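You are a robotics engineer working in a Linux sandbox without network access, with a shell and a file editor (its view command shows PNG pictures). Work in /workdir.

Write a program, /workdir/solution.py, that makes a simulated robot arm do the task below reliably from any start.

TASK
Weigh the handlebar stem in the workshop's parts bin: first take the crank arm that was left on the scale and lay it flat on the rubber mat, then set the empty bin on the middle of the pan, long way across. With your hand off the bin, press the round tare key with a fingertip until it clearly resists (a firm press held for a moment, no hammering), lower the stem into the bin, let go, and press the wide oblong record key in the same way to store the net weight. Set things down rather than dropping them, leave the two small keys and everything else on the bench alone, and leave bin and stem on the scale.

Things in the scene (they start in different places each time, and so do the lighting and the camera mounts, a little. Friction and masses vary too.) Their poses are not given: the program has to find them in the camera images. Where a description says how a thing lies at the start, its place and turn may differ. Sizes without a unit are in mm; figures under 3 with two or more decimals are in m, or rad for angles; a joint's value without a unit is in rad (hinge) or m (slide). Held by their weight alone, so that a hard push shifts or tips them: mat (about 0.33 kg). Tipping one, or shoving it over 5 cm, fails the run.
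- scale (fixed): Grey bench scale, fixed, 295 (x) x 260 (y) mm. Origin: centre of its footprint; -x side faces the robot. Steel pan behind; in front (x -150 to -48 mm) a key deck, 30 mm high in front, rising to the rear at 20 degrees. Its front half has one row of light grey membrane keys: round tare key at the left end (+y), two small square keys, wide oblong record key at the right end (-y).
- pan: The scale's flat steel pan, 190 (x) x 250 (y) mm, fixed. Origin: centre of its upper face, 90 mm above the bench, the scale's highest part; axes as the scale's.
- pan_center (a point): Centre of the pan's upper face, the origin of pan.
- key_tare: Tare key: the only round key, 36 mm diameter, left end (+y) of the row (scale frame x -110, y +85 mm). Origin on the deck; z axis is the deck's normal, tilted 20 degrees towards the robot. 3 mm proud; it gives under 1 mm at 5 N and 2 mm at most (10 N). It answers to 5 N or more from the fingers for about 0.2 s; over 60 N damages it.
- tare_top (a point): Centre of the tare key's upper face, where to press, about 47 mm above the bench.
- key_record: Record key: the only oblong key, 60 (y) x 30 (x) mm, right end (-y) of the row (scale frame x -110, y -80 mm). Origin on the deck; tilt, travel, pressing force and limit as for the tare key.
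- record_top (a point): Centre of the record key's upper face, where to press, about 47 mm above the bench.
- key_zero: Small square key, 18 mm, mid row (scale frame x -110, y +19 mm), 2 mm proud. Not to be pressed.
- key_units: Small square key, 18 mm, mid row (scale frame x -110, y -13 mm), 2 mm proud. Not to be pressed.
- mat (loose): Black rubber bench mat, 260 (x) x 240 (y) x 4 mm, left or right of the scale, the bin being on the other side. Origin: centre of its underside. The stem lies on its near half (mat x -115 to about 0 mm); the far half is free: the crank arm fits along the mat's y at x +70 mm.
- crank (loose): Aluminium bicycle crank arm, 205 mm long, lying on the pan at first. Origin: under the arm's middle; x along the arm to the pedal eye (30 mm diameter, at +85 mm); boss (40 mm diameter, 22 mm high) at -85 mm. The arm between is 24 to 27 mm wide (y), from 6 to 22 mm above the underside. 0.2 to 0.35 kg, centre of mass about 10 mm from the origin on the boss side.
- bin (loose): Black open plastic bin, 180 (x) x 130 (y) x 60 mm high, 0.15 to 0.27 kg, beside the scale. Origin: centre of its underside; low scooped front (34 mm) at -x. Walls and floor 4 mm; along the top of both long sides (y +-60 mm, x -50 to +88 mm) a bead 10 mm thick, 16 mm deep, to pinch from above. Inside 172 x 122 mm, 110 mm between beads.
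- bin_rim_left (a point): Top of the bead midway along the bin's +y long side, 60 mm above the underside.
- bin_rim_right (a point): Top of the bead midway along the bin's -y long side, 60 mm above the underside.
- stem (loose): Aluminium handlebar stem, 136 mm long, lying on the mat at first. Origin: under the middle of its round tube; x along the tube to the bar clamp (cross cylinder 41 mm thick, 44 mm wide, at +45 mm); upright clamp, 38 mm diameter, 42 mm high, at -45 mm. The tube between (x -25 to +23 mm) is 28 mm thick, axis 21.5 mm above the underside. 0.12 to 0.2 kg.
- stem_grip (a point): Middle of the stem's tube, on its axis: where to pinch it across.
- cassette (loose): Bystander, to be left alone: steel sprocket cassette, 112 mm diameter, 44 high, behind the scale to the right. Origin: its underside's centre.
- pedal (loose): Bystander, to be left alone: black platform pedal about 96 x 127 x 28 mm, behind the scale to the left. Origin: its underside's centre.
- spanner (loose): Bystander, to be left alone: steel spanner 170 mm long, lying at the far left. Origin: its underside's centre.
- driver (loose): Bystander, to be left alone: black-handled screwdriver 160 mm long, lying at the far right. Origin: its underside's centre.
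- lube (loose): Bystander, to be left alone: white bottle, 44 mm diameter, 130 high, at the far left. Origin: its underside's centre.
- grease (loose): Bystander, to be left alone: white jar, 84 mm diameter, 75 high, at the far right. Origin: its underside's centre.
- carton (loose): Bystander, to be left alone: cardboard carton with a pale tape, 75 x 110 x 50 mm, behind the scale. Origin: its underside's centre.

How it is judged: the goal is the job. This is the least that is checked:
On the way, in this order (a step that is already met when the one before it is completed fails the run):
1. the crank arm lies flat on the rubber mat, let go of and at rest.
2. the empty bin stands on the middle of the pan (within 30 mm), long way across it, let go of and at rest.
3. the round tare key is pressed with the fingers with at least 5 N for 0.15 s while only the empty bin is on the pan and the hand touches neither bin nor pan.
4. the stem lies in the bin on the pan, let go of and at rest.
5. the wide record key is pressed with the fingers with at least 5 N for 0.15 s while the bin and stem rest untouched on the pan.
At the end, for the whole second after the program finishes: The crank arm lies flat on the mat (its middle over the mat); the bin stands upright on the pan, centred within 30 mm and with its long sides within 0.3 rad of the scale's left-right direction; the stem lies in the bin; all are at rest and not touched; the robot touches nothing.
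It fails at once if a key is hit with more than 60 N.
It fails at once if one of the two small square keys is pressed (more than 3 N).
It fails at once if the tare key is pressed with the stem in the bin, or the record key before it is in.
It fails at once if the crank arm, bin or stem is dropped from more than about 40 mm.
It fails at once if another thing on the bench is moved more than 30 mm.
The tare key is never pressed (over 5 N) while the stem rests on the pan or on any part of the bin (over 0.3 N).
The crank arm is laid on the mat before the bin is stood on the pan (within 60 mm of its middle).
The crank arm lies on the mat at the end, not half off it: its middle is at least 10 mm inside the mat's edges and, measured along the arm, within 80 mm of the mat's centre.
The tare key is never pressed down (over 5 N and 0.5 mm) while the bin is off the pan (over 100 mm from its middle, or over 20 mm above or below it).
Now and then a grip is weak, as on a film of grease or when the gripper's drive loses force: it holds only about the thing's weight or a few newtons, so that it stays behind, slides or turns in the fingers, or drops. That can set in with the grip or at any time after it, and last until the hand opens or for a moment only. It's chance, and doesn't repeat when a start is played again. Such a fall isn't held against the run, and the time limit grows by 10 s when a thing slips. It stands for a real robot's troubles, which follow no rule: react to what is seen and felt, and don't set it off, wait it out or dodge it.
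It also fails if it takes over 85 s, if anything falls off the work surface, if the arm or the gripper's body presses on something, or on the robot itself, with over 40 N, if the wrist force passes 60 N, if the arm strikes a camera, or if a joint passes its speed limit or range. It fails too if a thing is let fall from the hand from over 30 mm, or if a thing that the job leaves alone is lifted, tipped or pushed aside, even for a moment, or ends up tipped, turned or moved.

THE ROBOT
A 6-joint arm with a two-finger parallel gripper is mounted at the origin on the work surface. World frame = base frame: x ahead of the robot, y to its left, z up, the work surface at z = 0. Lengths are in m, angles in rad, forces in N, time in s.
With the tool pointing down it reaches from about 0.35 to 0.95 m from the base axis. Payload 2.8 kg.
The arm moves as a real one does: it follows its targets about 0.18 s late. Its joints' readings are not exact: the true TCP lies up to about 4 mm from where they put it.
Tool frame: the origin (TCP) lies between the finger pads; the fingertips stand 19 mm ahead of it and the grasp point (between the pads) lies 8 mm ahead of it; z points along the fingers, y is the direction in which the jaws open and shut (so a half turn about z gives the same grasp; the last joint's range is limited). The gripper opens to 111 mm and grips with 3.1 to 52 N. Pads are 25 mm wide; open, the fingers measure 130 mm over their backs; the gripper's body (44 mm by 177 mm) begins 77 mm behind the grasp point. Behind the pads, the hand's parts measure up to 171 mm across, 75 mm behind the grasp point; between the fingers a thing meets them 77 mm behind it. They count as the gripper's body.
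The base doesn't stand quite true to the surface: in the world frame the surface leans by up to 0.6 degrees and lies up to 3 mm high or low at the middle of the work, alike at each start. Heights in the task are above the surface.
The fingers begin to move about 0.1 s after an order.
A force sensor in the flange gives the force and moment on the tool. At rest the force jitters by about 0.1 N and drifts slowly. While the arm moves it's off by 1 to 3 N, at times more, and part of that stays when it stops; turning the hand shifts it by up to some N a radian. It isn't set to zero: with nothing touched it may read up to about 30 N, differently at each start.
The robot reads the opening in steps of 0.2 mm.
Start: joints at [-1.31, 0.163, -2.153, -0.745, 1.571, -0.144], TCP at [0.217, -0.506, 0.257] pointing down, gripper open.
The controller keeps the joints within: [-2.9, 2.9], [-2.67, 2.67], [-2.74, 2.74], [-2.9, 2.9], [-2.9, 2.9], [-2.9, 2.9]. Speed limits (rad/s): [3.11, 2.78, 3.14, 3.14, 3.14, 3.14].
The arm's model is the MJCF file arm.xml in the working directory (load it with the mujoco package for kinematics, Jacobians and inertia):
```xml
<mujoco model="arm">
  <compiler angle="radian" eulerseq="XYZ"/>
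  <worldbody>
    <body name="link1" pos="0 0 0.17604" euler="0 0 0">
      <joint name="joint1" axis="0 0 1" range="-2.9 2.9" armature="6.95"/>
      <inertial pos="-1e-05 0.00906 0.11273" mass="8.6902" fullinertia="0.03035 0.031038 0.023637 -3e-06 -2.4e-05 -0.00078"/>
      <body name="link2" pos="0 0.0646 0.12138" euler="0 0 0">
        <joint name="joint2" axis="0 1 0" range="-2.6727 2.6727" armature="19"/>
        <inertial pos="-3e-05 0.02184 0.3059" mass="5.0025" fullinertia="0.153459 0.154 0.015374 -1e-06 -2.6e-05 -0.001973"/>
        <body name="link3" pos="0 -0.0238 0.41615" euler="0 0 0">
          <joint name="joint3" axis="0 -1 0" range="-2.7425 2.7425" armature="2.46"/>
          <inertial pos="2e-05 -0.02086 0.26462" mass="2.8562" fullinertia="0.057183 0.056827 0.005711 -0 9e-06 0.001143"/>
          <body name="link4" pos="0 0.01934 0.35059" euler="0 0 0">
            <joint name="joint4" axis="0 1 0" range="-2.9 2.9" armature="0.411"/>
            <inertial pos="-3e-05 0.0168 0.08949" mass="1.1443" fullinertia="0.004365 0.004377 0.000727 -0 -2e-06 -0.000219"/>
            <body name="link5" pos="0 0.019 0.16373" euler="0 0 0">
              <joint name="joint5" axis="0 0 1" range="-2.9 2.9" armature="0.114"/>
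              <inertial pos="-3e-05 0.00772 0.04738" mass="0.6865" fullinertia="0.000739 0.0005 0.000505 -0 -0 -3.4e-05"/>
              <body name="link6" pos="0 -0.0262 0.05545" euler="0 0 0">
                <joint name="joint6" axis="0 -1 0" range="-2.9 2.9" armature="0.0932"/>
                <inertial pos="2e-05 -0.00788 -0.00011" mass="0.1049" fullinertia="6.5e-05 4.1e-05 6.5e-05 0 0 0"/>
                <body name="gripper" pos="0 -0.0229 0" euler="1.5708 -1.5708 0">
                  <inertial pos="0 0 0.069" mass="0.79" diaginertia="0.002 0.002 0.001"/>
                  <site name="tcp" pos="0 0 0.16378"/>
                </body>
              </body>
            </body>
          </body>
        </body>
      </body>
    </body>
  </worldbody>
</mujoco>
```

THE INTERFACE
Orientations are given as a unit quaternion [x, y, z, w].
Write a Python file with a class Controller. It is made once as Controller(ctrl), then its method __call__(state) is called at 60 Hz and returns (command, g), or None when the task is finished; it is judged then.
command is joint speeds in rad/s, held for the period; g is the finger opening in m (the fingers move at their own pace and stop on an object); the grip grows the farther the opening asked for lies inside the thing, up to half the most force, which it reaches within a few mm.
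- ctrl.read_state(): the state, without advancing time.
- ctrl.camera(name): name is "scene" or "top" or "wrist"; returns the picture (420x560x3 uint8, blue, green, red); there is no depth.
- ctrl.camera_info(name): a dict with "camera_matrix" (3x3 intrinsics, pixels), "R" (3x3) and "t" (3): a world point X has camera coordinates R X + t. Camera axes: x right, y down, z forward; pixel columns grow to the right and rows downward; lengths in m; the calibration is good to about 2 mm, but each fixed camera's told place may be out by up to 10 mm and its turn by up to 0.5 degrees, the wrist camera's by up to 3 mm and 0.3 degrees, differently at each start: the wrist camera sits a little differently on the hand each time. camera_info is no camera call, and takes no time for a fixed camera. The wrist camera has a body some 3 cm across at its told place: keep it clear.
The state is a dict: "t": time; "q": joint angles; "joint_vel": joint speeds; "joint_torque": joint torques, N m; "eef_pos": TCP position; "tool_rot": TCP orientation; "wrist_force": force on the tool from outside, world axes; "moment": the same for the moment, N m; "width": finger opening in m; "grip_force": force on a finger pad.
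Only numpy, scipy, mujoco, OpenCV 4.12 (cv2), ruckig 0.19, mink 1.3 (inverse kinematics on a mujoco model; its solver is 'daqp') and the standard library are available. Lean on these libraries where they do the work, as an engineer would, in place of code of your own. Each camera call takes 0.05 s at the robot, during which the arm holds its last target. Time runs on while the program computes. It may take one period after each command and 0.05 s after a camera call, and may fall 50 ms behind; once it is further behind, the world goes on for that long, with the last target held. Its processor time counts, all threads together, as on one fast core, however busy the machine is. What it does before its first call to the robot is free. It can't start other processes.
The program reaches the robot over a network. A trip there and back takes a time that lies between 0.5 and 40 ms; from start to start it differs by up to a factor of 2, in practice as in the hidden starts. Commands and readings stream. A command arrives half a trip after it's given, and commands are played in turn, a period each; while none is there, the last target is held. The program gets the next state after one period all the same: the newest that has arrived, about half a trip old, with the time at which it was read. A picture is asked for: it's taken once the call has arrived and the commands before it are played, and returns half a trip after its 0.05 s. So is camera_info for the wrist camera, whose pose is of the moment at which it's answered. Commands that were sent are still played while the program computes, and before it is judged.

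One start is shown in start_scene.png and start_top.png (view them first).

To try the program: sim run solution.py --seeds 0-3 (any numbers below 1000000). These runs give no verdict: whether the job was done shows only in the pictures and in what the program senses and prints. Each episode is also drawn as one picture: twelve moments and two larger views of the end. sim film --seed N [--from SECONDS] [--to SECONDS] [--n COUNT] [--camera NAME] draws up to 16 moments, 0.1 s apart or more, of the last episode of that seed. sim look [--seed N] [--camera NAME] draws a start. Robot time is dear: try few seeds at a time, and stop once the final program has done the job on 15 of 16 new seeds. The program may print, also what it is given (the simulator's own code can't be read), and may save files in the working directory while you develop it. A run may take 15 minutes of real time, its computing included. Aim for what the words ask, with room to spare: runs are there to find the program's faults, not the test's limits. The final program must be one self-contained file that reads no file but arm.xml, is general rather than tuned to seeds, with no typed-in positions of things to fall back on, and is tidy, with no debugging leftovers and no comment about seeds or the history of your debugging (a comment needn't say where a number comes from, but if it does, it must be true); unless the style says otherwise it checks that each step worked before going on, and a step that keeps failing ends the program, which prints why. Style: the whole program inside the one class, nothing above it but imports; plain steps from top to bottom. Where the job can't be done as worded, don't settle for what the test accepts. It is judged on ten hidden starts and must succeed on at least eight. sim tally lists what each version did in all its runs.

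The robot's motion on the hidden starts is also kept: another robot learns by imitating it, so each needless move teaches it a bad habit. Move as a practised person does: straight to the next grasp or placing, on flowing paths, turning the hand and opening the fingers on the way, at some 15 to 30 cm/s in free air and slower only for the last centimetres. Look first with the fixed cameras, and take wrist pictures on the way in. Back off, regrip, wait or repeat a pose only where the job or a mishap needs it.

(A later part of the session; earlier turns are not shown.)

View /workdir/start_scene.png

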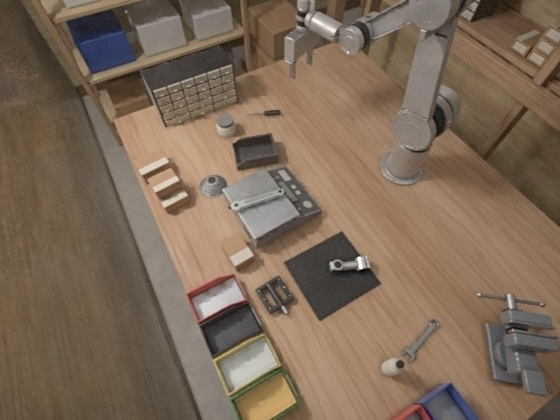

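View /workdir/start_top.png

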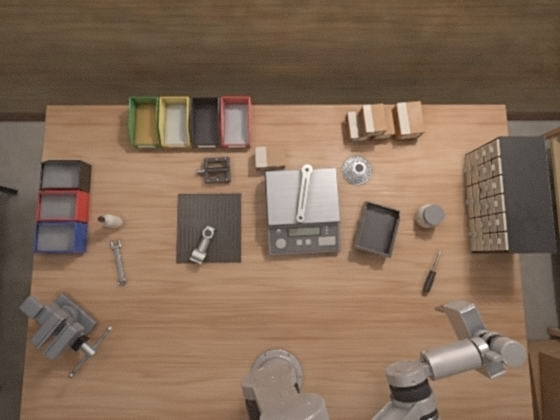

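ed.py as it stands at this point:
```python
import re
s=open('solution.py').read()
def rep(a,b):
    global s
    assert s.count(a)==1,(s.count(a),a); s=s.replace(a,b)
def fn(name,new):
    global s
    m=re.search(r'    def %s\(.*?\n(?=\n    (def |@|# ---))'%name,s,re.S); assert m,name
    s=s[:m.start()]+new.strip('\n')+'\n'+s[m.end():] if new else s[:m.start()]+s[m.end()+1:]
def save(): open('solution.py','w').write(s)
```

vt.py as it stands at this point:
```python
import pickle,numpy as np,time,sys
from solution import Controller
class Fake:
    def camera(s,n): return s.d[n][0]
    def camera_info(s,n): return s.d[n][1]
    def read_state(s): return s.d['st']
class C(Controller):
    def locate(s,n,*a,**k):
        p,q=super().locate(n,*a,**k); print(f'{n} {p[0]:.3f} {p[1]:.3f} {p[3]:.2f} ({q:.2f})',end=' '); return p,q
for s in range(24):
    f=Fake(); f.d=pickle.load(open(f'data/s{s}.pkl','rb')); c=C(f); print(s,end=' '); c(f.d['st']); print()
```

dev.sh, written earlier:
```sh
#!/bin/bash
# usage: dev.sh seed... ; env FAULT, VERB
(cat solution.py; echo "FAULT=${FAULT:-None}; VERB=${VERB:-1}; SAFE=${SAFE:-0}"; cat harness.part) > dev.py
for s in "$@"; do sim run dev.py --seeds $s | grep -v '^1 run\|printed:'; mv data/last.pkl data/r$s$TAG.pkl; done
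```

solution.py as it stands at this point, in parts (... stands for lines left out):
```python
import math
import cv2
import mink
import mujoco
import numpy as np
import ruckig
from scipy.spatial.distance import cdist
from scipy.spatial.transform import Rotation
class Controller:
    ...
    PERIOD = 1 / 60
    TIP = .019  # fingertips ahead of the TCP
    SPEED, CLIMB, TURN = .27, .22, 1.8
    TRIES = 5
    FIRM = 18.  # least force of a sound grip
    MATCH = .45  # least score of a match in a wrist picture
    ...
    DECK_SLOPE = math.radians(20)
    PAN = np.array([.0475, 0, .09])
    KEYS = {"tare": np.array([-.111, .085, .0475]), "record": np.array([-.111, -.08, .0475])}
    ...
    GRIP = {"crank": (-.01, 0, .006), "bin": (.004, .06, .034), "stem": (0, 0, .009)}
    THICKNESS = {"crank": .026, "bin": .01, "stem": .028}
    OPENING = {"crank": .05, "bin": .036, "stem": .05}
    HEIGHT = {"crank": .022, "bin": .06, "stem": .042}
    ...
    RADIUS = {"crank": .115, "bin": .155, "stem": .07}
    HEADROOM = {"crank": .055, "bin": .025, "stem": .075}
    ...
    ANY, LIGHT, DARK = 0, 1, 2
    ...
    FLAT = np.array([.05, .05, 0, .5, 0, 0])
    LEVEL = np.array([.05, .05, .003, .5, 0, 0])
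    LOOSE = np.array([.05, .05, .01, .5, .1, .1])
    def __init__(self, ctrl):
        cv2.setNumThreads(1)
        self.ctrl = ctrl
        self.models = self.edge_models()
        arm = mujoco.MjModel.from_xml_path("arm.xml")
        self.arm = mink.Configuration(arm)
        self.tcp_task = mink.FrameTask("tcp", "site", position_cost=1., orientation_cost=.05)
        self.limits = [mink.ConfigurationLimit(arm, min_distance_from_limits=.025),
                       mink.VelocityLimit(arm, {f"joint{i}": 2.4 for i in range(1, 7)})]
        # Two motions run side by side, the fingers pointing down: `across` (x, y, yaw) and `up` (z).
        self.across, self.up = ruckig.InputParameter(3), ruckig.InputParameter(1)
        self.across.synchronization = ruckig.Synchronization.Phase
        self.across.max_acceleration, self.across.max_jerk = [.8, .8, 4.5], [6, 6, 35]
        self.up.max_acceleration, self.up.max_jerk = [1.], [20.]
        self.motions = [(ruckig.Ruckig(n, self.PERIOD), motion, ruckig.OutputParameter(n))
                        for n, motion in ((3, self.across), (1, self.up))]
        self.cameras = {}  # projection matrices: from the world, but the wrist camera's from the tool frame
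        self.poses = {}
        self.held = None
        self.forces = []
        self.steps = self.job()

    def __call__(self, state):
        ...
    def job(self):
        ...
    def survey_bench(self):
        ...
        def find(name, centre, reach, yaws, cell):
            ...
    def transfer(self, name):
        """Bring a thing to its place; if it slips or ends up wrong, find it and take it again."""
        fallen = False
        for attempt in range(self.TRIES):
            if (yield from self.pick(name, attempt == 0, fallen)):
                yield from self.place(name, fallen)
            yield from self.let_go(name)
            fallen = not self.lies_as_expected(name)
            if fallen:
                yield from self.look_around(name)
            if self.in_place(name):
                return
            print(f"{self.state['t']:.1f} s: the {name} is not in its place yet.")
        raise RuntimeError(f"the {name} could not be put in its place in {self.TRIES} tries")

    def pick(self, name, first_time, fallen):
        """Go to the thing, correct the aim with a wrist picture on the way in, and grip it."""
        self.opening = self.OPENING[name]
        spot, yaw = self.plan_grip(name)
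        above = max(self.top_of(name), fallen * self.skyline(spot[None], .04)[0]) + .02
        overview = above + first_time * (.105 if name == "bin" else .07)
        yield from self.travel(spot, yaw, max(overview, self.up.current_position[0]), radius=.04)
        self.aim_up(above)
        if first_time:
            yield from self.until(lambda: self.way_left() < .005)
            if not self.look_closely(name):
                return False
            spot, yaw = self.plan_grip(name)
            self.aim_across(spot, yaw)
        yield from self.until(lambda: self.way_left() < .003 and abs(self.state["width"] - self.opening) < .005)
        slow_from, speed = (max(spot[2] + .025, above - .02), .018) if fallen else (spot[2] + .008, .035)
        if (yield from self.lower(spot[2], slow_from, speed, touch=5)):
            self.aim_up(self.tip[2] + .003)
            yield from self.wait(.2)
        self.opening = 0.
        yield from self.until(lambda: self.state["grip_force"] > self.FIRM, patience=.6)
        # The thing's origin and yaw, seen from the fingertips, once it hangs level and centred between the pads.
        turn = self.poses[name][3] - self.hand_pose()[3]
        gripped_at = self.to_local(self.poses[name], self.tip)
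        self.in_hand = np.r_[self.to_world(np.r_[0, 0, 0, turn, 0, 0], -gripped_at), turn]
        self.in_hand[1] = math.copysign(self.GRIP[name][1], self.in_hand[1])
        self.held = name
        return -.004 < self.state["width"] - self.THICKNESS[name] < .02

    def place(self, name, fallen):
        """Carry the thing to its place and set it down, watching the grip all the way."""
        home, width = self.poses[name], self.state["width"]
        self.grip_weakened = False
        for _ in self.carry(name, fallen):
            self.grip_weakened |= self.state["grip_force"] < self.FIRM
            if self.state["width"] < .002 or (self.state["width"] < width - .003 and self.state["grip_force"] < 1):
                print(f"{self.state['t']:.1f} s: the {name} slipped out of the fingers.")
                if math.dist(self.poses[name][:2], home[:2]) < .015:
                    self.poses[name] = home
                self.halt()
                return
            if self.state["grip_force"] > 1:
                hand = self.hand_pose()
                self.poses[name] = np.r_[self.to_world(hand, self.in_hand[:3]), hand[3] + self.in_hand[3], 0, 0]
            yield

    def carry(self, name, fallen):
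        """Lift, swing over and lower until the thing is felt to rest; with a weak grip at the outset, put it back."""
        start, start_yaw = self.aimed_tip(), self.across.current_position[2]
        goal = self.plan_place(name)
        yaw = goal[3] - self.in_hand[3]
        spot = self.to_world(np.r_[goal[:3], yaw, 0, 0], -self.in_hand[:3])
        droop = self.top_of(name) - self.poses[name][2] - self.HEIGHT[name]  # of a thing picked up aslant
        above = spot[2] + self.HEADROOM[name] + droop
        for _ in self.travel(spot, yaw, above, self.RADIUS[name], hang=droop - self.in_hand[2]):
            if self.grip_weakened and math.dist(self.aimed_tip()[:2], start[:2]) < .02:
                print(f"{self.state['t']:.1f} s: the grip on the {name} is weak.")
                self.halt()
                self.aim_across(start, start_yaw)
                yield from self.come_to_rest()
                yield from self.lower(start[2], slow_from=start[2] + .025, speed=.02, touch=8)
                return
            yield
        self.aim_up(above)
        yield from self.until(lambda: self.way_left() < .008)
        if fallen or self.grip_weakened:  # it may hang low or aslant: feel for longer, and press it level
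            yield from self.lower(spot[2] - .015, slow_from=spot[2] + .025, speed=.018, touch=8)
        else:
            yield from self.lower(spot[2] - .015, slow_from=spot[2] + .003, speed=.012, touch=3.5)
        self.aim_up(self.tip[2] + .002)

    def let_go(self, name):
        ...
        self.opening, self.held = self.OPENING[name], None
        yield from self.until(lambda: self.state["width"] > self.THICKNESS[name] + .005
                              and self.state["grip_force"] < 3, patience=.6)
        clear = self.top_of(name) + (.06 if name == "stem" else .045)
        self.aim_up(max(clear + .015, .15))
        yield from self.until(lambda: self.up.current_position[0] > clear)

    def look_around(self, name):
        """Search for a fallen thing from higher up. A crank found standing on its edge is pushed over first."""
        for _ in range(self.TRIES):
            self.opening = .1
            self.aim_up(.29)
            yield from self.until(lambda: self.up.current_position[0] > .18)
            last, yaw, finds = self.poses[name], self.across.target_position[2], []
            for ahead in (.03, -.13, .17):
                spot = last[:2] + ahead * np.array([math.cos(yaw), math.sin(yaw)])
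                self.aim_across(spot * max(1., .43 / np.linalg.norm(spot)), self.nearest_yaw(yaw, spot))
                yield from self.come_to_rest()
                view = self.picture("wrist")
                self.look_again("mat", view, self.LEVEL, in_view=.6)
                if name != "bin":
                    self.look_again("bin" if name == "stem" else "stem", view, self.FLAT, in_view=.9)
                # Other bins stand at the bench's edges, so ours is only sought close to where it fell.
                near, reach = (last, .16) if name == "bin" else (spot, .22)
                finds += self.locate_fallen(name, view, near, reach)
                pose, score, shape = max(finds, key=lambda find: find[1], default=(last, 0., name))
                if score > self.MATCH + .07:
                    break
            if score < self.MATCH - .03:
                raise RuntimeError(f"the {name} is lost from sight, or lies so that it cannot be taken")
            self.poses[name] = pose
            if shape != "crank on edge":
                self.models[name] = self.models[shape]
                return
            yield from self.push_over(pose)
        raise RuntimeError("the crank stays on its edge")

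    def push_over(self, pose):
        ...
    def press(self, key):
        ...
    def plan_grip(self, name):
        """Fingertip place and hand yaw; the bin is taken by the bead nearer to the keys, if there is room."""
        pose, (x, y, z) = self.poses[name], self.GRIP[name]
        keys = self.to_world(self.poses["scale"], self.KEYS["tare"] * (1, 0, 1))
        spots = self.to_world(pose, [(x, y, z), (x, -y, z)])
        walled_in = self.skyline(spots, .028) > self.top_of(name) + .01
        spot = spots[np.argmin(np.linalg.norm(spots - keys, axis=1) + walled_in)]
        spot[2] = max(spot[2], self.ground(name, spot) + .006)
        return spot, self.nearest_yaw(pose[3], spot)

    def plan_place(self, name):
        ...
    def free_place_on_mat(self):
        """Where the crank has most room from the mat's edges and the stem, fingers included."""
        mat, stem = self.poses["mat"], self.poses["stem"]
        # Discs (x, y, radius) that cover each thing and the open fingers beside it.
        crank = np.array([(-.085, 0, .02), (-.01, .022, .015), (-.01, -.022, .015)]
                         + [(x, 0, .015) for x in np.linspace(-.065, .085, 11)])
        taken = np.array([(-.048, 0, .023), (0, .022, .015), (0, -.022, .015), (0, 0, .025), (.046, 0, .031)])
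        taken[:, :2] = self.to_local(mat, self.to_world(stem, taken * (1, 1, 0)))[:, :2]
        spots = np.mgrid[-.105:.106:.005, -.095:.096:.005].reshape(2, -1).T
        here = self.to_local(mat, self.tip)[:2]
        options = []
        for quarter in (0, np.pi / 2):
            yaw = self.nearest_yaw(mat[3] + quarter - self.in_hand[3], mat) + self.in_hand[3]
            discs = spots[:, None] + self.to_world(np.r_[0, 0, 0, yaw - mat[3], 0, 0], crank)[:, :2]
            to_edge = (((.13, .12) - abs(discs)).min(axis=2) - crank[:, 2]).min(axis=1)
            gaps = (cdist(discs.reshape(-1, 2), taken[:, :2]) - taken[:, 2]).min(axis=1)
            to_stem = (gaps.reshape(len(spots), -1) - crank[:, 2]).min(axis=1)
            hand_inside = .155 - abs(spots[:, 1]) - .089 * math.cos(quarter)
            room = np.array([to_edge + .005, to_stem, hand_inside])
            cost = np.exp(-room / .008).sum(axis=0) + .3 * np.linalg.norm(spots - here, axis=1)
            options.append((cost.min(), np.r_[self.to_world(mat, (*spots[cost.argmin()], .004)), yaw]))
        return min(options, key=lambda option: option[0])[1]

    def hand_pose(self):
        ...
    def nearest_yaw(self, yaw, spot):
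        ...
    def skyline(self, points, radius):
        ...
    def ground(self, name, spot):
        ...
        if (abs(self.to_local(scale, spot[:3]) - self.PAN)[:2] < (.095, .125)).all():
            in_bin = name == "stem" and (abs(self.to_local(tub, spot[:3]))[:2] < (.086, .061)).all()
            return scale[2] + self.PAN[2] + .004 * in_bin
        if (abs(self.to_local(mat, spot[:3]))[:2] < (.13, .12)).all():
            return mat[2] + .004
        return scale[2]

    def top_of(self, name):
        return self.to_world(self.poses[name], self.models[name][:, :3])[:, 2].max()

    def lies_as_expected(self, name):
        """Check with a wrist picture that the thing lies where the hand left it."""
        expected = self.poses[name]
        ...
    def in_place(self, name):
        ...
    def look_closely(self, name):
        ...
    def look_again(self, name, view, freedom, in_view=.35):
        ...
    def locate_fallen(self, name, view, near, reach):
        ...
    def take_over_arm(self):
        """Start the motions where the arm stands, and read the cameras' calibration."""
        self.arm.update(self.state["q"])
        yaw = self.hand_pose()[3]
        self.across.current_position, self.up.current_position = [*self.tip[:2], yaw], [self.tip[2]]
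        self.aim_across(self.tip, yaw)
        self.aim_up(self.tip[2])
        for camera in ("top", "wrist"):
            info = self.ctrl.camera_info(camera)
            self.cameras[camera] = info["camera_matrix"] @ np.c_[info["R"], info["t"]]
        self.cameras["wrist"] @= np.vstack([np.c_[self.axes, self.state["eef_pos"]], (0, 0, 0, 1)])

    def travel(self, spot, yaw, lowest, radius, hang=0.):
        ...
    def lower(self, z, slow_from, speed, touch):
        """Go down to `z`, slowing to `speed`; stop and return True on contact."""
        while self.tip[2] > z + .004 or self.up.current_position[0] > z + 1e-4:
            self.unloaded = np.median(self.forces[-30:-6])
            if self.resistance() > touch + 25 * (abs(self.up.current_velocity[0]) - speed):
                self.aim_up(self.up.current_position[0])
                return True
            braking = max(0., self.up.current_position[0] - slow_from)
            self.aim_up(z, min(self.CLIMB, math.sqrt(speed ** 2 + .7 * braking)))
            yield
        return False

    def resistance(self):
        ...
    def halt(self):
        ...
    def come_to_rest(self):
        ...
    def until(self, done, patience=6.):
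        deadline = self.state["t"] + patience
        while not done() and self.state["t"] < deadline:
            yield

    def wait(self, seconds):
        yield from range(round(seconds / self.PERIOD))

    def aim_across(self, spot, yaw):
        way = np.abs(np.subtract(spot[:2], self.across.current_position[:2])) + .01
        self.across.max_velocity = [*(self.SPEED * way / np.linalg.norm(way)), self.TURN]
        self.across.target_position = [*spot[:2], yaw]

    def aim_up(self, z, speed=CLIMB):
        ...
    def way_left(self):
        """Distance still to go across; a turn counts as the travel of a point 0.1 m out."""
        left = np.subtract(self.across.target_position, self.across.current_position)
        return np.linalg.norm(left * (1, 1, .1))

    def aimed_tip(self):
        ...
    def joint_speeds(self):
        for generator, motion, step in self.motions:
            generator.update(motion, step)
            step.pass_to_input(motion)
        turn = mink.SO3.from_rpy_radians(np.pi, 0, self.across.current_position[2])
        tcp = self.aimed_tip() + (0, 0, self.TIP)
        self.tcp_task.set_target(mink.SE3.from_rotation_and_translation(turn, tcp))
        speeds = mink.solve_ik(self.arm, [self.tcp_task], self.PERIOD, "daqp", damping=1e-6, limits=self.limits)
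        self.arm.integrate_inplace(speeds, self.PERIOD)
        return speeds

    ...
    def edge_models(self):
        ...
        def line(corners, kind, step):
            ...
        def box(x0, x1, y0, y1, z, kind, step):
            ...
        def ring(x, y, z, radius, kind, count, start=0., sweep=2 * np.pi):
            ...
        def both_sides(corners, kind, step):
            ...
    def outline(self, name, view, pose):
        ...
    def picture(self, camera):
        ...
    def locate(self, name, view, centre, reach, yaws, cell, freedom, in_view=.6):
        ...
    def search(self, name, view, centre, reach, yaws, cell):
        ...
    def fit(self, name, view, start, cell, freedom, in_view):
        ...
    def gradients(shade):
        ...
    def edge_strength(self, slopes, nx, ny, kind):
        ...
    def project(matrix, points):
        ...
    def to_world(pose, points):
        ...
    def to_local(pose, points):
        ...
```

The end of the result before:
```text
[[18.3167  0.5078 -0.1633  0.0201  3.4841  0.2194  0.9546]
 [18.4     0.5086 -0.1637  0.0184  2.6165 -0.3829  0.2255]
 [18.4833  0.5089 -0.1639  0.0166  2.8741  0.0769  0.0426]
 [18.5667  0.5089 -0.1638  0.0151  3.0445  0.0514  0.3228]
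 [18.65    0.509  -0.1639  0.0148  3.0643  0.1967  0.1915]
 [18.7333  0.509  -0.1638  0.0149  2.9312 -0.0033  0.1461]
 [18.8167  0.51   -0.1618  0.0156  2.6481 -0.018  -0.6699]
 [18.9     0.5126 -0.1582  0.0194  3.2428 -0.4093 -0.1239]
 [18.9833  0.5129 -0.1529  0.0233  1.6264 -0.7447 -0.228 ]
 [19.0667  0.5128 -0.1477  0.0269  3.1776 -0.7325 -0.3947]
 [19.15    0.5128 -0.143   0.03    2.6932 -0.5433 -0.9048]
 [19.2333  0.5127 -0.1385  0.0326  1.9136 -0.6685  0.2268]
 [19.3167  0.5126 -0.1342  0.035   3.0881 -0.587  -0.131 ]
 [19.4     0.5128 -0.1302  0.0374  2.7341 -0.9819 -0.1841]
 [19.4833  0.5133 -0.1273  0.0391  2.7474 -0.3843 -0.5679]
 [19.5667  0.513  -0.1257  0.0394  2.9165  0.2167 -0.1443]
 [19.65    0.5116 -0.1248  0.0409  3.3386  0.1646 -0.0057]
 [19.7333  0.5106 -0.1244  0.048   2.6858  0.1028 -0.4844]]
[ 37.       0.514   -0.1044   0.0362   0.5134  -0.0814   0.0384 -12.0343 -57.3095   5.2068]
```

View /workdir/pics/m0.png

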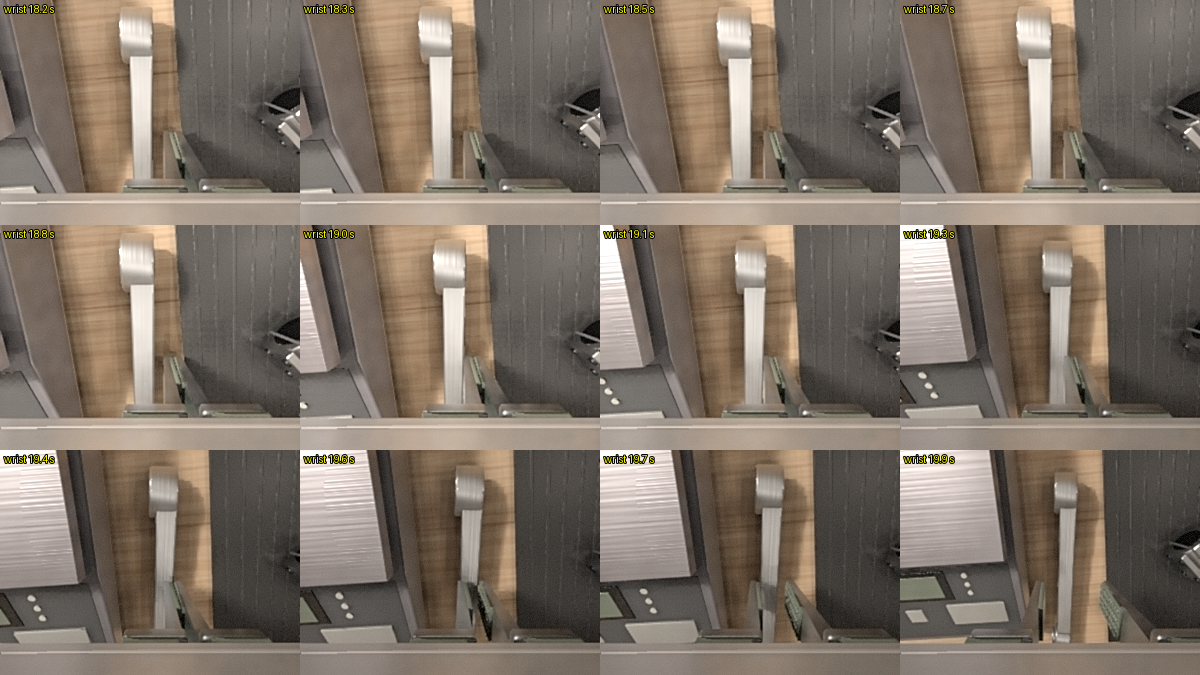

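```bash
cd /workdir; python - <<'E'
from ed import *
fn('look_around','''
    def look_around(self, name):
        """Search for a fallen thing from higher up: over where it was lost, then to either side."""
        self.opening = .1
        self.aim_up(.29)
        yield from self.until(lambda: self.up.current_position[0] > .18)
        last, yaw = self.poses[name], self.across.target_position[2]
        finds = [(last, 0., name)]
        for ahead in (.03, -.13, .17):
            spot = last[:2] + ahead * np.array([math.cos(yaw), math.sin(yaw)])
            self.aim_across(spot * max(1., .43 / np.linalg.norm(spot)), self.nearest_yaw(yaw, spot))
            yield from self.come_to_rest()
            view = self.picture("wrist")
            self.look_again("mat", view, self.LEVEL, in_view=.6)
            if name != "bin":
                self.look_again("bin" if name == "stem" else "stem", view, self.FLAT, in_view=.9)
            # Other bins stand at the bench's edges, so ours is only sought close to where it fell.
            near, reach = (last, .16) if name == "bin" else (spot, .22)
            finds += self.locate_fallen(name, view, near, reach)
            pose, score, shape = max(finds, key=lambda find: find[1])
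            if score > self.MATCH + .1:
                break
        if score < self.MATCH:
            raise RuntimeError(f"the {name} is lost from sight, or lies so that it cannot be taken")
        self.poses[name], self.models[name] = pose, self.models[shape]
''')
fn('push_over','''
    def push_crank_over(self):
        """Push against the top of the crank on its edge; the rubber holds its foot, so it tips onto its underside."""
        print(f"{self.state['t']:.1f} s: the crank stands on its edge.")
        self.opening = 0.
        pose = self.poses["crank"]
        start, end = self.to_world(pose, [(0, .026, .02), (0, -.018, .03)])
        yaw = self.nearest_yaw(pose[3], start)
        self.aim_up(pose[2] + .07)
        self.aim_across(start, yaw)
        yield from self.until(lambda: self.way_left() < .003 and self.state["width"] < .01)
        if (yield from self.lower(start[2], slow_from=pose[2] + .045, speed=.025, touch=5)):
            raise RuntimeError("there is no room to push the crank over")
        self.aim_across(end, yaw, speed=.044)
        self.aim_up(end[2], speed=.01)
        yield from self.until(lambda: self.way_left() < .001)
        self.aim_up(pose[2] + .1)
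        yield from self.wait(.3)
''')
rep('''            if fallen:
                yield from self.look_around(name)
''','''            if not fallen and self.crank_on_edge() and self.in_place("crank"):
                yield from self.push_crank_over()
                fallen = True
            if fallen:
                yield from self.look_around(name)
''')
rep("            if self.in_place(name):\n","            if self.in_place(name) and not self.crank_on_edge():\n")
rep('''    def top_of(''','''    def crank_on_edge(self):
        return self.models["crank"] is self.models["crank on edge"]

    def top_of(''')
rep("def aim_across(self, spot, yaw):","def aim_across(self, spot, yaw, speed=SPEED):"); rep("(self.SPEED * way","(speed * way")
rep('return -.004 < self.state["width"] - self.THICKNESS[name] < .02','return self.state["width"] > self.THICKNESS[name] / 2')
rep('''        taken = np.array(''','''        if self.crank_on_edge():  # it needs room to be pushed over
            crank = np.vstack([crank * (1, 1, .5), crank[[0, *range(3, len(crank))]] - (0, .03, 0)])
        taken = np.array(''')
save()
E
export VERB=1; TAG=g FAULT="(1,0.98)" ./dev.sh 3
```

```text
seed 3: ran (19.78 s, 0.87 s of it while the program computed)
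  peaks (forces smoothed over 0.04 s; joint_speed as a share of its limit): {'wrist_N': 20.92, 'joint_speed': 0.64}
      3.29 wrist scale [ 0.5953  0.0511  0.0017 -0.0103 -0.     -0.    ] 0.84 d=[0.5 5.6 1.7]
      3.29 wrist crank [ 0.6455  0.058   0.0917  2.9141  0.     -0.    ] 0.79 d=[-0.3 -0.6 -0. ]
      4.61 lower -> False tip-z 3.5 w 0.0499
    6.6 s: the crank slipped out of the fingers.
      8.68 wrist mat [ 0.5339 -0.2922 -0.0002  0.015   0.      0.    ] 0.58 d=[-0.6  4.1 -1.9]
      8.68 wrist stem [ 0.5532 -0.3035  0.0057  2.3208  0.      0.    ] 0.26 d=[-0.7  4.9  0. ]
      8.68 wrist crank face down [ 0.4578 -0.1871 -0.0002  3.2206  0.      0.    ] 0.88 d=[-119.8  -98.8   -1.9]
    8.7 s: the crank is not in its place yet.
      13.72 lower -> False tip-z 3.6 w 0.0499
      17.77 lower -> True tip-z 15.8 w 0.0256
      18.42 wrist crank [ 0.4528 -0.3059  0.0098  4.7334 -0.      0.    ] 0.82 d=[ 3.2 -2.   6. ]
seed 3 drawn, picture: /workdir/pics/film_45_3.png
```

```bash
cd /workdir; cat >> harness.part <<'E'
    def la(s,name):
        yield from _Base.look_around(s,name)
        if not s.crank_on_edge() and not hasattr(s,'was'): raise RuntimeError('(test: not on edge)')
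        s.was=1
    Controller.look_around=la
E
for d in 0.99 0.97 1.0 1.02 0.96; do VERB=1 TAG=g FAULT="(1,$d)" ./dev.sh 3 > o.txt; if ! grep -q 'not on edge' o.txt; then cat o.txt; break; else head -1 o.txt; fi; done
```

```text
seed 3: ran (10.43 s, 0.87 s of it while the program computed)
seed 3: ran (10.49 s, 0.91 s of it while the program computed)
seed 3: ran (64.13 s, 3.23 s of it while the program computed)
  peaks (forces smoothed over 0.04 s; joint_speed as a share of its limit): {'wrist_N': 22.81, 'joint_speed': 0.57}
      3.27 wrist scale [ 0.5953  0.0511  0.0017  6.2728  0.     -0.    ] 0.85 d=[0.5 5.6 1.7]
      3.27 wrist crank [ 0.6455  0.058   0.0917  2.9143  0.     -0.    ] 0.79 d=[-0.4 -0.6 -0. ]
      4.56 lower -> False tip-z 3.9 w 0.0499
    6.6 s: the crank slipped out of the fingers.
      8.61 wrist mat [ 0.534  -0.292   0.0001  6.3027  0.      0.    ] 0.75 d=[-0.4  4.3 -1.6]
      8.61 wrist stem [ 0.5533 -0.3031  0.0057  8.6093  0.      0.    ] 0.31 d=[-0.6  5.3  0. ]
      8.61 wrist crank on edge [ 0.5013 -0.1457 -0.0028  5.7476 -0.     -0.    ] 0.69 d=[-72.1 -49.7  -4.5]
      8.61 wrist crank on edge [ 0.5742 -0.0969  0.0901 -0.0137  0.      0.    ] 0.49 d=[ 0.8 -0.9 -1.6]
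    8.6 s: the crank is not in its place yet.
      13.47 lower -> False tip-z 3.7 w 0.0499
      17.67 lower -> True tip-z 15.8 w 0.0160
      18.40 wrist crank [ 0.4591 -0.3045  0.0101  4.7231  0.     -0.    ] 0.81 d=[-0.5  4.7  6. ]
    18.4 s: the crank stands on its edge.
      20.43 lower -> False tip-z 3.6 w 0.0004
      23.08 wrist mat [ 0.5331 -0.2917  0.0024  6.3066 -0.     -0.    ] 0.82 d=[-0.9  0.3  2.3]
      23.08 wrist stem [ 0.5502 -0.3005  0.0057  2.2955  0.     -0.    ] 0.71 d=[-3.7  7.9  0. ]
      23.08 wrist crank on edge [ 0.425  -0.312   0.0033  4.9514 -0.     -0.    ] 0.67 d=[-34.5  22.4   1.6]
      23.08 wrist crank on edge [ 0.4297 -0.3106  0.0886  4.951   0.      0.    ] 0.45 d=[-29.8  23.9  -3.1]
    23.1 s: the crank is not in its place yet.
      27.27 lower -> False tip-z 3.4 w 0.0499
      30.65 lower -> True tip-z 15.3 w 0.0160
      31.38 wrist crank [ 0.4588 -0.3066  0.0097  4.7294  0.     -0.    ] 0.82 d=[-0.2  2.3  3.3]
    31.4 s: the crank stands on its edge.
      33.39 lower -> False tip-z 3.6 w 0.0004
      36.02 wrist mat [ 0.5332 -0.2914  0.0018  0.0216 -0.     -0.    ] 0.84 d=[ 0.1  0.3 -0.6]
      36.02 wrist stem [ 0.5501 -0.3006  0.0057  2.2981  0.     -0.    ] 0.72 d=[-0.1 -0.1  0. ]
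      36.02 wrist crank on edge [ 0.4277 -0.3134  0.0043  4.9185 -0.     -0.    ] 0.64 d=[-31.6  23.2   2.5]
    36.0 s: the crank is not in its place yet.
      40.22 lower -> False tip-z 3.4 w 0.0499
      43.58 lower -> True tip-z 15.2 w 0.0160
      44.32 wrist crank [ 0.459  -0.3065  0.0104  4.7277 -0.     -0.    ] 0.79 d=[-0.1  2.   4.5]
    44.3 s: the crank stands on its edge.
      46.33 lower -> False tip-z 3.6 w 0.0004
      48.96 wrist mat [ 0.5332 -0.2914  0.0018  0.0212 -0.     -0.    ] 0.82 d=[ 0. -0. -0.]
      48.96 wrist stem [ 0.5501 -0.3005  0.0057  2.2976  0.     -0.    ] 0.71 d=[0. 0. 0.]
      48.96 wrist crank face down [ 0.4201 -0.3125 -0.0005  1.7789  0.     -0.    ] 0.46 d=[-39.4  23.9  -2.3]
      48.96 wrist crank on edge [ 0.4251 -0.3135  0.003   4.9428 -0.     -0.    ] 0.67 d=[-34.4  23.    1.3]
    49.0 s: the crank is not in its place yet.
      53.17 lower -> False tip-z 3.5 w 0.0499
      56.60 lower -> True tip-z 15.2 w 0.0160
      57.33 wrist crank [ 0.459  -0.3063  0.0105  4.727  -0.     -0.    ] 0.82 d=[-0.1  2.2  4.7]
    57.3 s: the crank stands on its edge.
      59.33 lower -> False tip-z 3.9 w 0.0004
      61.96 wrist mat [ 0.5332 -0.2914  0.0018  6.305  -0.     -0.    ] 0.82 d=[-0.  -0.   0.1]
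      61.96 wrist stem [ 0.5501 -0.3006  0.0057  2.2964  0.     -0.    ] 0.69 d=[ 0.  -0.1  0. ]
      61.96 wrist crank on edge [ 0.425  -0.3134  0.0032  4.9399 -0.     -0.    ] 0.65 d=[-34.4  23.    1.5]
      61.96 wrist crank [ 0.4268 -0.3307  0.0336  4.9703 -0.4087 -0.1762] 0.64 d=[-32.7   5.7 -16. ]
      61.96 wrist crank [ 0.4286 -0.3206  0.0283  4.9598 -0.2364 -0.0062] 0.74 d=[-30.9  15.7   6.7]
      61.96 wrist crank [ 0.4287 -0.318   0.0278  4.9562 -0.1791  0.0242] 0.74 d=[-30.7  18.3   6.2]
      61.96 wrist crank [ 0.4263 -0.3101  0.0288  4.9261  0.2156  0.0031] 0.65 d=[-33.2  26.2 -20.8]
    62.0 s: the crank is not in its place yet.
    Gave up: the crank could not be put in its place in 5 tries
seed 3 drawn, picture: /workdir/pics/film_48_3.png
```

```bash
cd /workdir; python - <<'E'
import pickle,numpy as np
np.set_printoptions(precision=4,suppress=True,linewidth=200)
P,L=pickle.load(open('data/r3g.pkl','rb'))
A=np.mean([L[np.searchsorted(L[:,0],t):][:96] for t in (20.43,33.39,46.33,59.33)],0).reshape(16,6,-1).mean(1); A[:,7:13]-=A[:3,7:13].mean(0); print(A[:,[1,2,3,7,8,9,10,11,14]])
E
```

```text
[[ 0.4854 -0.3058  0.028  -0.0818 -0.0301 -0.0181  0.0013 -0.0004  0.    ]
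 [ 0.4852 -0.3057  0.0262  0.0497 -0.0609 -0.0064 -0.0012  0.0015  0.    ]
 [ 0.4855 -0.3059  0.0264  0.0321  0.0911  0.0244 -0.0001 -0.0011  0.    ]
 [ 0.4847 -0.3054  0.0265  0.3845  0.0846  0.2612 -0.0092 -0.0315  0.    ]
 [ 0.4799 -0.3038  0.026   0.1463  0.6433 -0.2538  0.0189 -0.0023  0.    ]
 [ 0.4747 -0.3043  0.0277  0.5422  0.4622 -0.5103  0.0177 -0.0927  0.241 ]
 [ 0.4699 -0.3055  0.03    0.4477  0.2857 -0.3866  0.0227 -0.0948  0.2188]
 [ 0.4652 -0.3061  0.0316  0.8344  0.2125 -0.4439  0.0219 -0.0978  0.2204]
 [ 0.4605 -0.3063  0.0325  0.8454  0.348  -0.5442  0.0217 -0.0943  0.219 ]
 [ 0.456  -0.3064  0.0334  0.5313  0.2551 -0.8372  0.0247 -0.0969  0.2189]
 [ 0.4516 -0.3065  0.0344  0.4112  0.4819 -0.6346  0.0283 -0.0938  0.2193]
 [ 0.4473 -0.3066  0.0354  0.4002  0.3939 -0.4315  0.0285 -0.0863  0.213 ]
 [ 0.4437 -0.3067  0.0361  0.3559  0.2112 -0.503   0.0138 -0.0416  0.1238]
 [ 0.4423 -0.3071  0.0392  0.1565  0.1139 -0.7241  0.0005 -0.0038  0.0153]
 [ 0.4415 -0.3067  0.048   0.1292  0.3217 -1.1007  0.0111  0.009   0.    ]
 [ 0.4416 -0.3069  0.0653  0.2753  0.2436 -0.4154  0.0021 -0.0012  0.    ]]
```

```bash
cd /workdir; python - <<'E'
from ed import *
fn('push_crank_over','''
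    def lay_crank_over(self):
        """Roll a crank that was picked up on its edge onto its underside, on the pan, where the hand has room to lean."""
        scale = self.poses["scale"]
        yaw = self.nearest_yaw(scale[3], scale)
        heading = yaw + self.in_hand[3]
        underside = np.array([math.sin(heading), -math.cos(heading), 0])
        spot = self.to_world(scale, self.PAN + (0, 0, .02)) + .04 * underside
        lean = .9
        roll = math.copysign(lean, math.cos(self.in_hand[3]))
        yield from self.travel(spot, yaw, spot[2] + .035, self.RADIUS["crank"], hang=.02)
        self.aim_across(spot, yaw, roll)
        yield from self.come_to_rest()
        yield from self.lower(spot[2] - .008, slow_from=spot[2] + .008, speed=.012, touch=3.5)
        self.opening = .026
        self.aim_up(self.tip[2] + .002)
        yield from self.wait(.3)
        self.aim_across(spot + .04 * math.sin(lean) * underside, yaw, roll, speed=.06 * math.sin(lean))
        self.aim_up(self.tip[2] + .04 * math.cos(lean), speed=.06 * math.cos(lean))
        yield from self.until(lambda: self.way_left() < .002)
        self.aim_up(spot[2] + .09)
        yield from self.wait(.15)
        self.aim_across(spot + .02 * underside, yaw)
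        yield from self.come_to_rest()
        self.models["crank"] = self.models["crank face up"]
        self.poses["crank"] = np.r_[spot + .02 * underside - (0, 0, .02), heading, 0, 0]
''')
rep('''            if not fallen and self.crank_on_edge() and self.in_place("crank"):
                yield from self.push_crank_over()
                fallen = True
''','')
rep('''        if self.crank_on_edge():  # it needs room to be pushed over
            crank = np.vstack([crank * (1, 1, .5), crank[[0, *range(3, len(crank))]] - (0, .03, 0)])
''','')
rep("for _ in self.carry(name, fallen):","for _ in self.lay_crank_over() if self.crank_on_edge() else self.carry(name, fallen):")
rep("self.ground(name, spot) + .006)","self.ground(name, spot) + (.016 if self.crank_on_edge() else .006))")
rep("spot, yaw, speed=SPEED):","spot, yaw, roll=0., speed=SPEED):"); rep("self.TURN]","self.TURN, 1.]"); rep("[*spot[:2], yaw]","[*spot[:2], yaw, roll]")
rep("InputParameter(3)","InputParameter(4)"); rep("((3, self.across)","((4, self.across)"); rep("[.8, .8, 4.5], [6, 6, 35]","[.8, .8, 4.5, 3], [6, 6, 35, 20]")
rep("[*self.tip[:2], yaw]","[*self.tip[:2], yaw, 0]"); rep("left * (1, 1, .1)","left * (1, 1, .1, .1)")
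rep("turn = mink.SO3.from_rpy_radians(np.pi, 0, self.across.current_position[2])","_, _, yaw, roll = self.across.current_position\n        turn = mink.SO3.from_rpy_radians(np.pi + roll, 0, yaw)")
rep("side by side, the fingers pointing down: `across` (x, y, yaw)","side by side: `across` (x, y, yaw, roll from pointing down)")
save()
E
python vt.py >/dev/null && for d in 1.0 0.98 1.0 1.02 0.98 0.96; do VERB=1 TAG=g FAULT="(1,$d)" ./dev.sh 3 > o.txt; if ! grep -q 'not on edge' o.txt; then cat o.txt; break; else head -1 o.txt; fi; done
```

```text
seed 3: stopped at 85.00 s: out of time (85.0 s, 0.97 s of it while the program computed)
  peaks (forces smoothed over 0.04 s; joint_speed as a share of its limit): {'wrist_N': 3.98, 'joint_speed': 0.62}
      3.30 wrist scale [ 0.5953  0.0512  0.0017  6.2731 -0.     -0.    ] 0.85 d=[0.5 5.6 1.7]
      3.30 wrist crank [ 0.6455  0.058   0.0917  2.9146  0.     -0.    ] 0.79 d=[-0.3 -0.6 -0. ]
      4.58 lower -> False tip-z 3.5 w 0.0499
    6.6 s: the crank slipped out of the fingers.
      8.67 wrist mat [ 0.534  -0.2919 -0.0001  0.0179  0.      0.    ] 0.66 d=[-0.6  4.5 -1.8]
      8.67 wrist stem [ 0.5533 -0.3031  0.0057  2.3196  0.      0.    ] 0.33 d=[-0.8  5.3  0. ]
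      8.67 wrist crank face down [ 0.6469 -0.0659  0.0005  0.0044  0.      0.    ] 0.49 d=[73.8 32.6 -1.3]
      8.67 wrist crank on edge [ 0.4832 -0.168  -0.0029  6.1203 -0.     -0.    ] 0.70 d=[-89.9 -69.5  -4.6]
      8.67 wrist crank on edge [ 0.5672 -0.1     0.0994 -0.013   0.      0.    ] 0.52 d=[-5.9 -1.5  7.7]
    8.7 s: the crank is not in its place yet.
      13.25 lower -> False tip-z 3.3 w 0.0499
seed 3 drawn, picture: /workdir/pics/film_49_3.png
mv: cannot stat 'data/last.pkl': No such file or directory
```

View /workdir/pics/film_49_3.png

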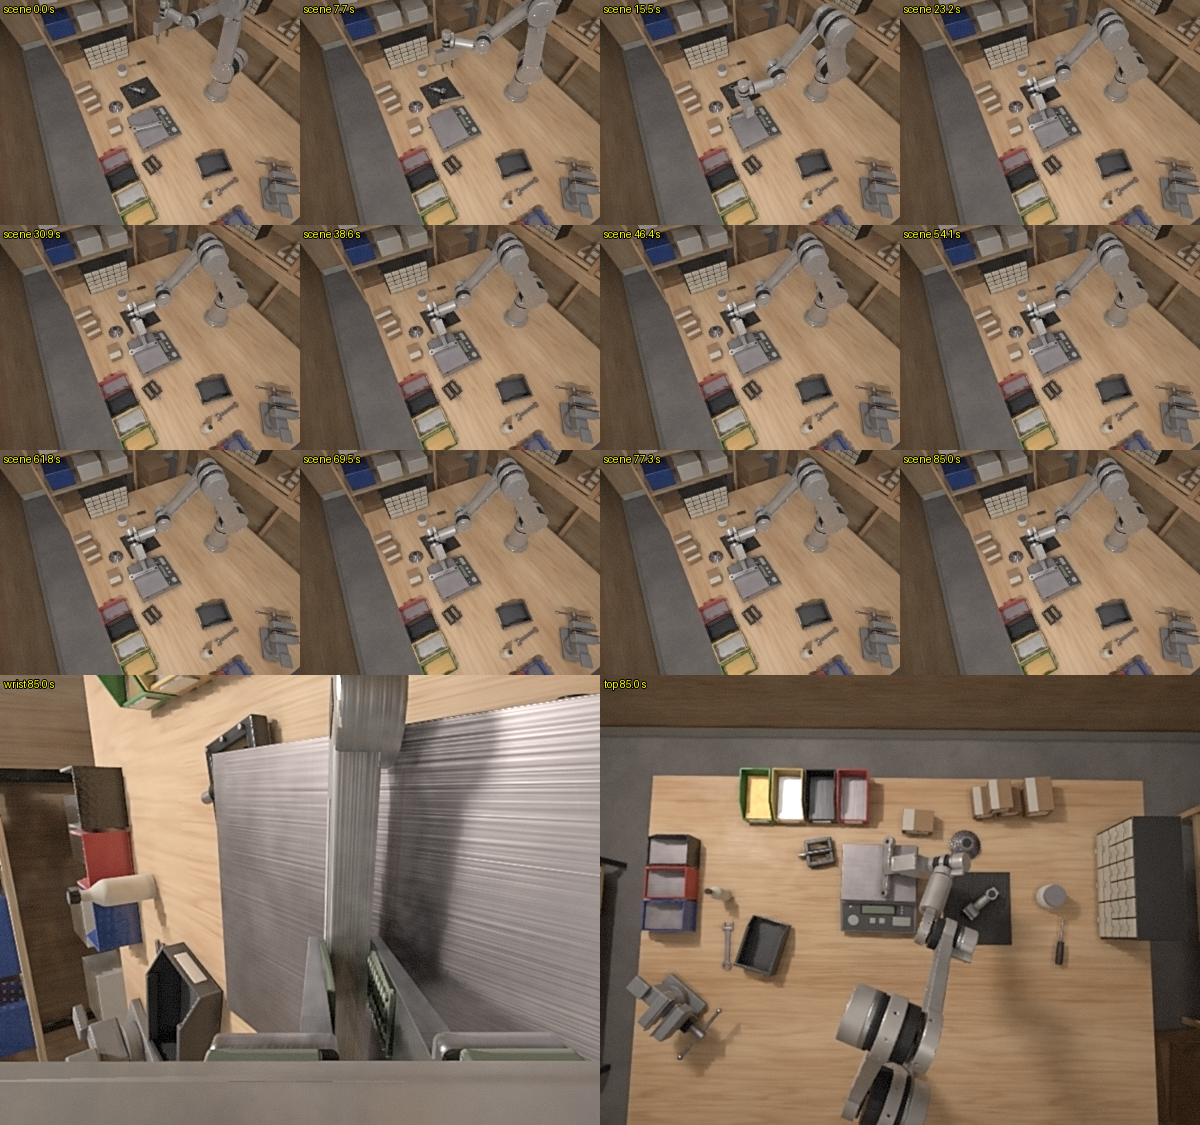

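```bash
cd /workdir; python - <<'E'
from ed import *
rep("self.aimed_tip() + (0, 0, self.TIP)","self.aimed_tip() - self.TIP * turn.as_matrix()[:, 2]")
rep('''        while self.tip[2] > z + .004 or self.up.current_position[0] > z + 1e-4:
''','''        for _ in self.until(lambda: self.tip[2] < z + .004 and self.up.current_position[0] < z + 1e-4):
''')
save()
E
for d in 1.0 0.98 1.0 1.02 0.98 0.96; do VERB=1 TAG=g FAULT="(1,$d)" ./dev.sh 3 > o.txt; if ! grep -q 'not on edge' o.txt; then cat o.txt; break; else head -1 o.txt; fi; done
```

```text
seed 3: ran (31.22 s, 1.44 s of it while the program computed)
  peaks (forces smoothed over 0.04 s; joint_speed as a share of its limit): {'wrist_N': 18.39, 'joint_speed': 0.61}
      3.32 wrist scale [ 0.5953  0.0511  0.0017 -0.0104 -0.     -0.    ] 0.84 d=[0.4 5.6 1.7]
      3.32 wrist crank [ 0.6455  0.058   0.0917  2.9144  0.     -0.    ] 0.78 d=[-0.3 -0.6 -0. ]
      4.60 lower -> False tip-z 3.9 w 0.0499
    6.7 s: the crank slipped out of the fingers.
      8.68 wrist mat [ 0.5341 -0.2919  0.0001  0.0193  0.      0.    ] 0.70 d=[-0.3  4.4 -1.6]
      8.68 wrist stem [ 0.5532 -0.3032  0.0057  2.3186  0.      0.    ] 0.31 d=[-0.7  5.2  0. ]
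      8.68 wrist crank on edge [ 0.4926 -0.1606  0.0014  5.9003 -0.     -0.    ] 0.69 d=[-80.4 -62.1  -0.4]
      8.68 wrist crank on edge [ 0.573  -0.098   0.091  -0.0092  0.      0.    ] 0.55 d=[ 0.   0.5 -0.7]
    8.7 s: the crank is not in its place yet.
      13.13 lower -> False tip-z 3.3 w 0.0499
      17.72 lower -> True tip-z 7.0 w 0.0158
      20.85 wrist crank [ 0.6456  0.0026  0.0874  3.0629 -0.     -0.    ] 0.78 d=[ 3.4 12.  -4.3]
      21.80 wrist mat [ 0.5329 -0.2961  0.0001  0.0199  0.      0.    ] 0.30 d=[-1.2 -4.2  0. ]
      21.80 wrist stem [ 0.587  -0.2919  0.0057  5.4194  0.     -0.    ] 0.07 d=[33.1 16.5  0. ]
      21.80 wrist crank face up [ 0.6446  0.0028  0.091   3.0637 -0.     -0.    ] 0.79 d=[-31.    0.4  -0.7]
      21.80 wrist crank face down [ 0.8304  0.196   0.004   1.5803 -0.     -0.    ] 0.46 d=[154.8 193.7   2.2]
      21.80 wrist crank face down [ 0.6441  0.0026  0.0921  3.0672 -0.      0.    ] 0.68 d=[-31.5   0.3   0.4]
      21.80 wrist crank on edge [ 0.5785 -0.0209  0.0039  6.2001  0.     -0.    ] 0.45 d=[-97.1 -23.2   2.2]
      21.80 wrist crank on edge [ 0.6453 -0.0003  0.0955  6.1928  0.     -0.    ] 0.49 d=[-30.3  -2.7   3.7]
    21.8 s: the crank is not in its place yet.
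      24.91 lower -> False tip-z 3.7 w 0.0499
      29.21 lower -> True tip-z 17.1 w 0.0256
      29.86 wrist crank [ 0.4495 -0.3019  0.0103  1.5902 -0.      0.    ] 0.89 d=[ 0.1 -2.3  6.2]
seed 3 drawn, picture: /workdir/pics/film_50_3.png
```

```bash
cd /workdir; python - <<'E'
from ed import *
rep("self.aim_across(spot + .02 * underside, yaw)","self.aim_across(spot + .008 * underside, yaw)"); rep("np.r_[spot + .02 * underside","np.r_[spot + .008 * underside")
rep('''        if fallen or self.grip_weakened:  # it may hang low or aslant: feel for longer, and press it level
            yield from self.lower(spot[2] - .015, slow_from=spot[2] + .025, speed=.018, touch=8)
        else:
            yield from self.lower(spot[2] - .015, slow_from=spot[2] + .003, speed=.012, touch=3.5)
''','''        wary = fallen or self.grip_weakened
        if not wary:
            for _ in self.lower(spot[2] - .015, slow_from=spot[2] + .003, speed=.012, touch=3.5):
                if self.grip_weakened and self.tip[2] > spot[2] + .008:
                    wary = True
                    self.halt()
                    yield from self.wait(.3)
                    break
                yield
        if wary:  # it may hang low or aslant: feel for longer, and press it level
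            yield from self.lower(spot[2] - .015, slow_from=spot[2] + .025, speed=.018, touch=7)
''')
rep("touch + 25 * (abs(self.up.current_velocity[0]) - speed):","touch + 4 * (self.tip[2] > slow_from + .006):  # speed makes the sensor noisy")
rep("+ .7 * braking","+ .5 * braking")
save()
E
python - <<'E'
import numpy as np,pickle,glob
from solution import Controller
from scipy.spatial.distance import cdist
c=Controller(None); rng=np.random.default_rng(0); c.tip=np.array([.62,0,.1]); c.in_hand=np.array([-.01,0,-.006,np.pi]); R=[]
for i in range(600):
    c.poses={'mat':np.array([.5,.35,0,0,0,0]),'stem':np.array([.5+rng.uniform(-.08,.06),.35+rng.uniform(-.07,.07),.004,rng.uniform(0,6.3),0,0])}
    g=np.r_[c.free_place_on_mat(),0,0]; c.poses['crank']=g
    arm=c.to_world(g,np.linspace((-.09,0,0),(.09,0,0),19)); cr=c.to_world(g,c.models['crank'][:,:3])[:,:2]
    R.append([c.in_place('crank'),cdist(arm,c.to_world(c.poses['stem'],[(0,-.025,0),(0,.025,0)])).min(),cdist(cr,c.to_world(c.poses['stem'],c.models['stem'][:,:3])[:,:2]).min(),((.13,.12)-abs(cr-(.5,.35))).min()])
print(np.percentile(R,[0,1,5,50],axis=0).round(4))
for f in ('1','2','21','17'):
    L=pickle.load(open(f'data/r{f}.pkl','rb'))[1]; F=L[:,9]
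    print(max(F[i-2:i].mean()-np.median(F[i-30:i-6]) for i in range(30,len(F)) if F[i-15:i+25].max()-np.median(F)<8))
E
export VERB=0; ./dev.sh 100 101 102 103 104 105
```

```text
[[1.00e+00 4.08e-02 9.80e-03 9.00e-04]
 [1.00e+00 4.86e-02 1.44e-02 5.90e-03]
 [1.00e+00 5.84e-02 2.16e-02 1.06e-02]
 [1.00e+00 9.14e-02 4.87e-02 1.59e-02]]
6.083581110018013
3.6378192149170463
5.077627262542535
3.1307936154285576
seed 100: ran (35.13 s, 0.46 s of it while the program computed)
  peaks (forces smoothed over 0.04 s; joint_speed as a share of its limit): {'wrist_N': 14.13, 'joint_speed': 0.66}
      3.07 wrist crank [ 0.5894  0.0355  0.0935  3.6784  0.     -0.    ] 0.49 d=[-2.3 -0.4 -0. ]
      11.25 wrist bin [ 0.4995 -0.4226 -0.0041  3.4594  0.     -0.    ] 0.48 d=[-12.7  -9.   -7.6]
      23.09 wrist stem [ 0.4829  0.428  -0.0027  5.9759  0.      0.    ] 0.41 d=[0.1 8.7 0. ]
      23.09 wrist stem [ 0.4816  0.4246 -0.0088  5.9696 -0.     -0.    ] 0.52 d=[-1.3  5.3 -6.1]
    23.1 s: the stem is not in its place yet.
      29.59 wrist stem [ 0.5925  0.0295  0.1026  4.7514 -0.      0.    ] 0.55 d=[ 0.2 -5.4  5.1]
    Done: the stem's net weight is recorded.
seed 100 drawn, picture: /workdir/pics/film_51_100.png
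seed 101: ran (34.68 s, 0.47 s of it while the program computed)
  peaks (forces smoothed over 0.04 s; joint_speed as a share of its limit): {'wrist_N': 15.27, 'joint_speed': 0.52}
      23.28 wrist stem [ 0.564  -0.2455  0.0064  7.0653 -0.     -0.    ] 0.50 d=[ 1.2 -0.8 -0. ]
      29.08 wrist stem [0.6413 0.1117 0.0909 7.8748 0.     0.    ] 0.52 d=[ 2.8 -2.6 -4.4]
    Done: the stem's net weight is recorded.
seed 101 drawn, picture: /workdir/pics/film_52_101.png
seed 102: ran (32.98 s, 0.42 s of it while the program computed)
  peaks (forces smoothed over 0.04 s; joint_speed as a share of its limit): {'wrist_N': 15.28, 'joint_speed': 0.6}
      0.00 top bin [ 0.4967 -0.2549  0.      0.0479  0.     -0.    ] 0.49 d=[-26.6 166.1   0. ]
    Done: the stem's net weight is recorded.
seed 102 drawn, picture: /workdir/pics/film_53_102.png
seed 103: ran (34.33 s, 0.48 s of it while the program computed)
  peaks (forces smoothed over 0.04 s; joint_speed as a share of its limit): {'wrist_N': 14.08, 'joint_speed': 0.64}
      0.00 top bin [ 0.4068  0.4031 -0.      3.3357 -0.     -0.    ] 0.46 d=[-35.3 -35.1   0. ]
    Done: the stem's net weight is recorded.
seed 103 drawn, picture: /workdir/pics/film_54_103.png
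seed 104: ran (33.83 s, 0.46 s of it while the program computed)
  peaks (forces smoothed over 0.04 s; joint_speed as a share of its limit): {'wrist_N': 15.51, 'joint_speed': 0.66}
      0.00 top bin [ 0.5925 -0.2651 -0.      3.0866 -0.     -0.    ] 0.54 d=[135.5 120.   -0. ]
    Done: the stem's net weight is recorded.
seed 104 drawn, picture: /workdir/pics/film_55_104.png
seed 105: ran (34.14 s, 0.52 s of it while the program computed)
  peaks (forces smoothed over 0.04 s; joint_speed as a share of its limit): {'wrist_N': 15.68, 'joint_speed': 0.62}
    Done: the stem's net weight is recorded.
seed 105 drawn, picture: /workdir/pics/film_56_105.png
```

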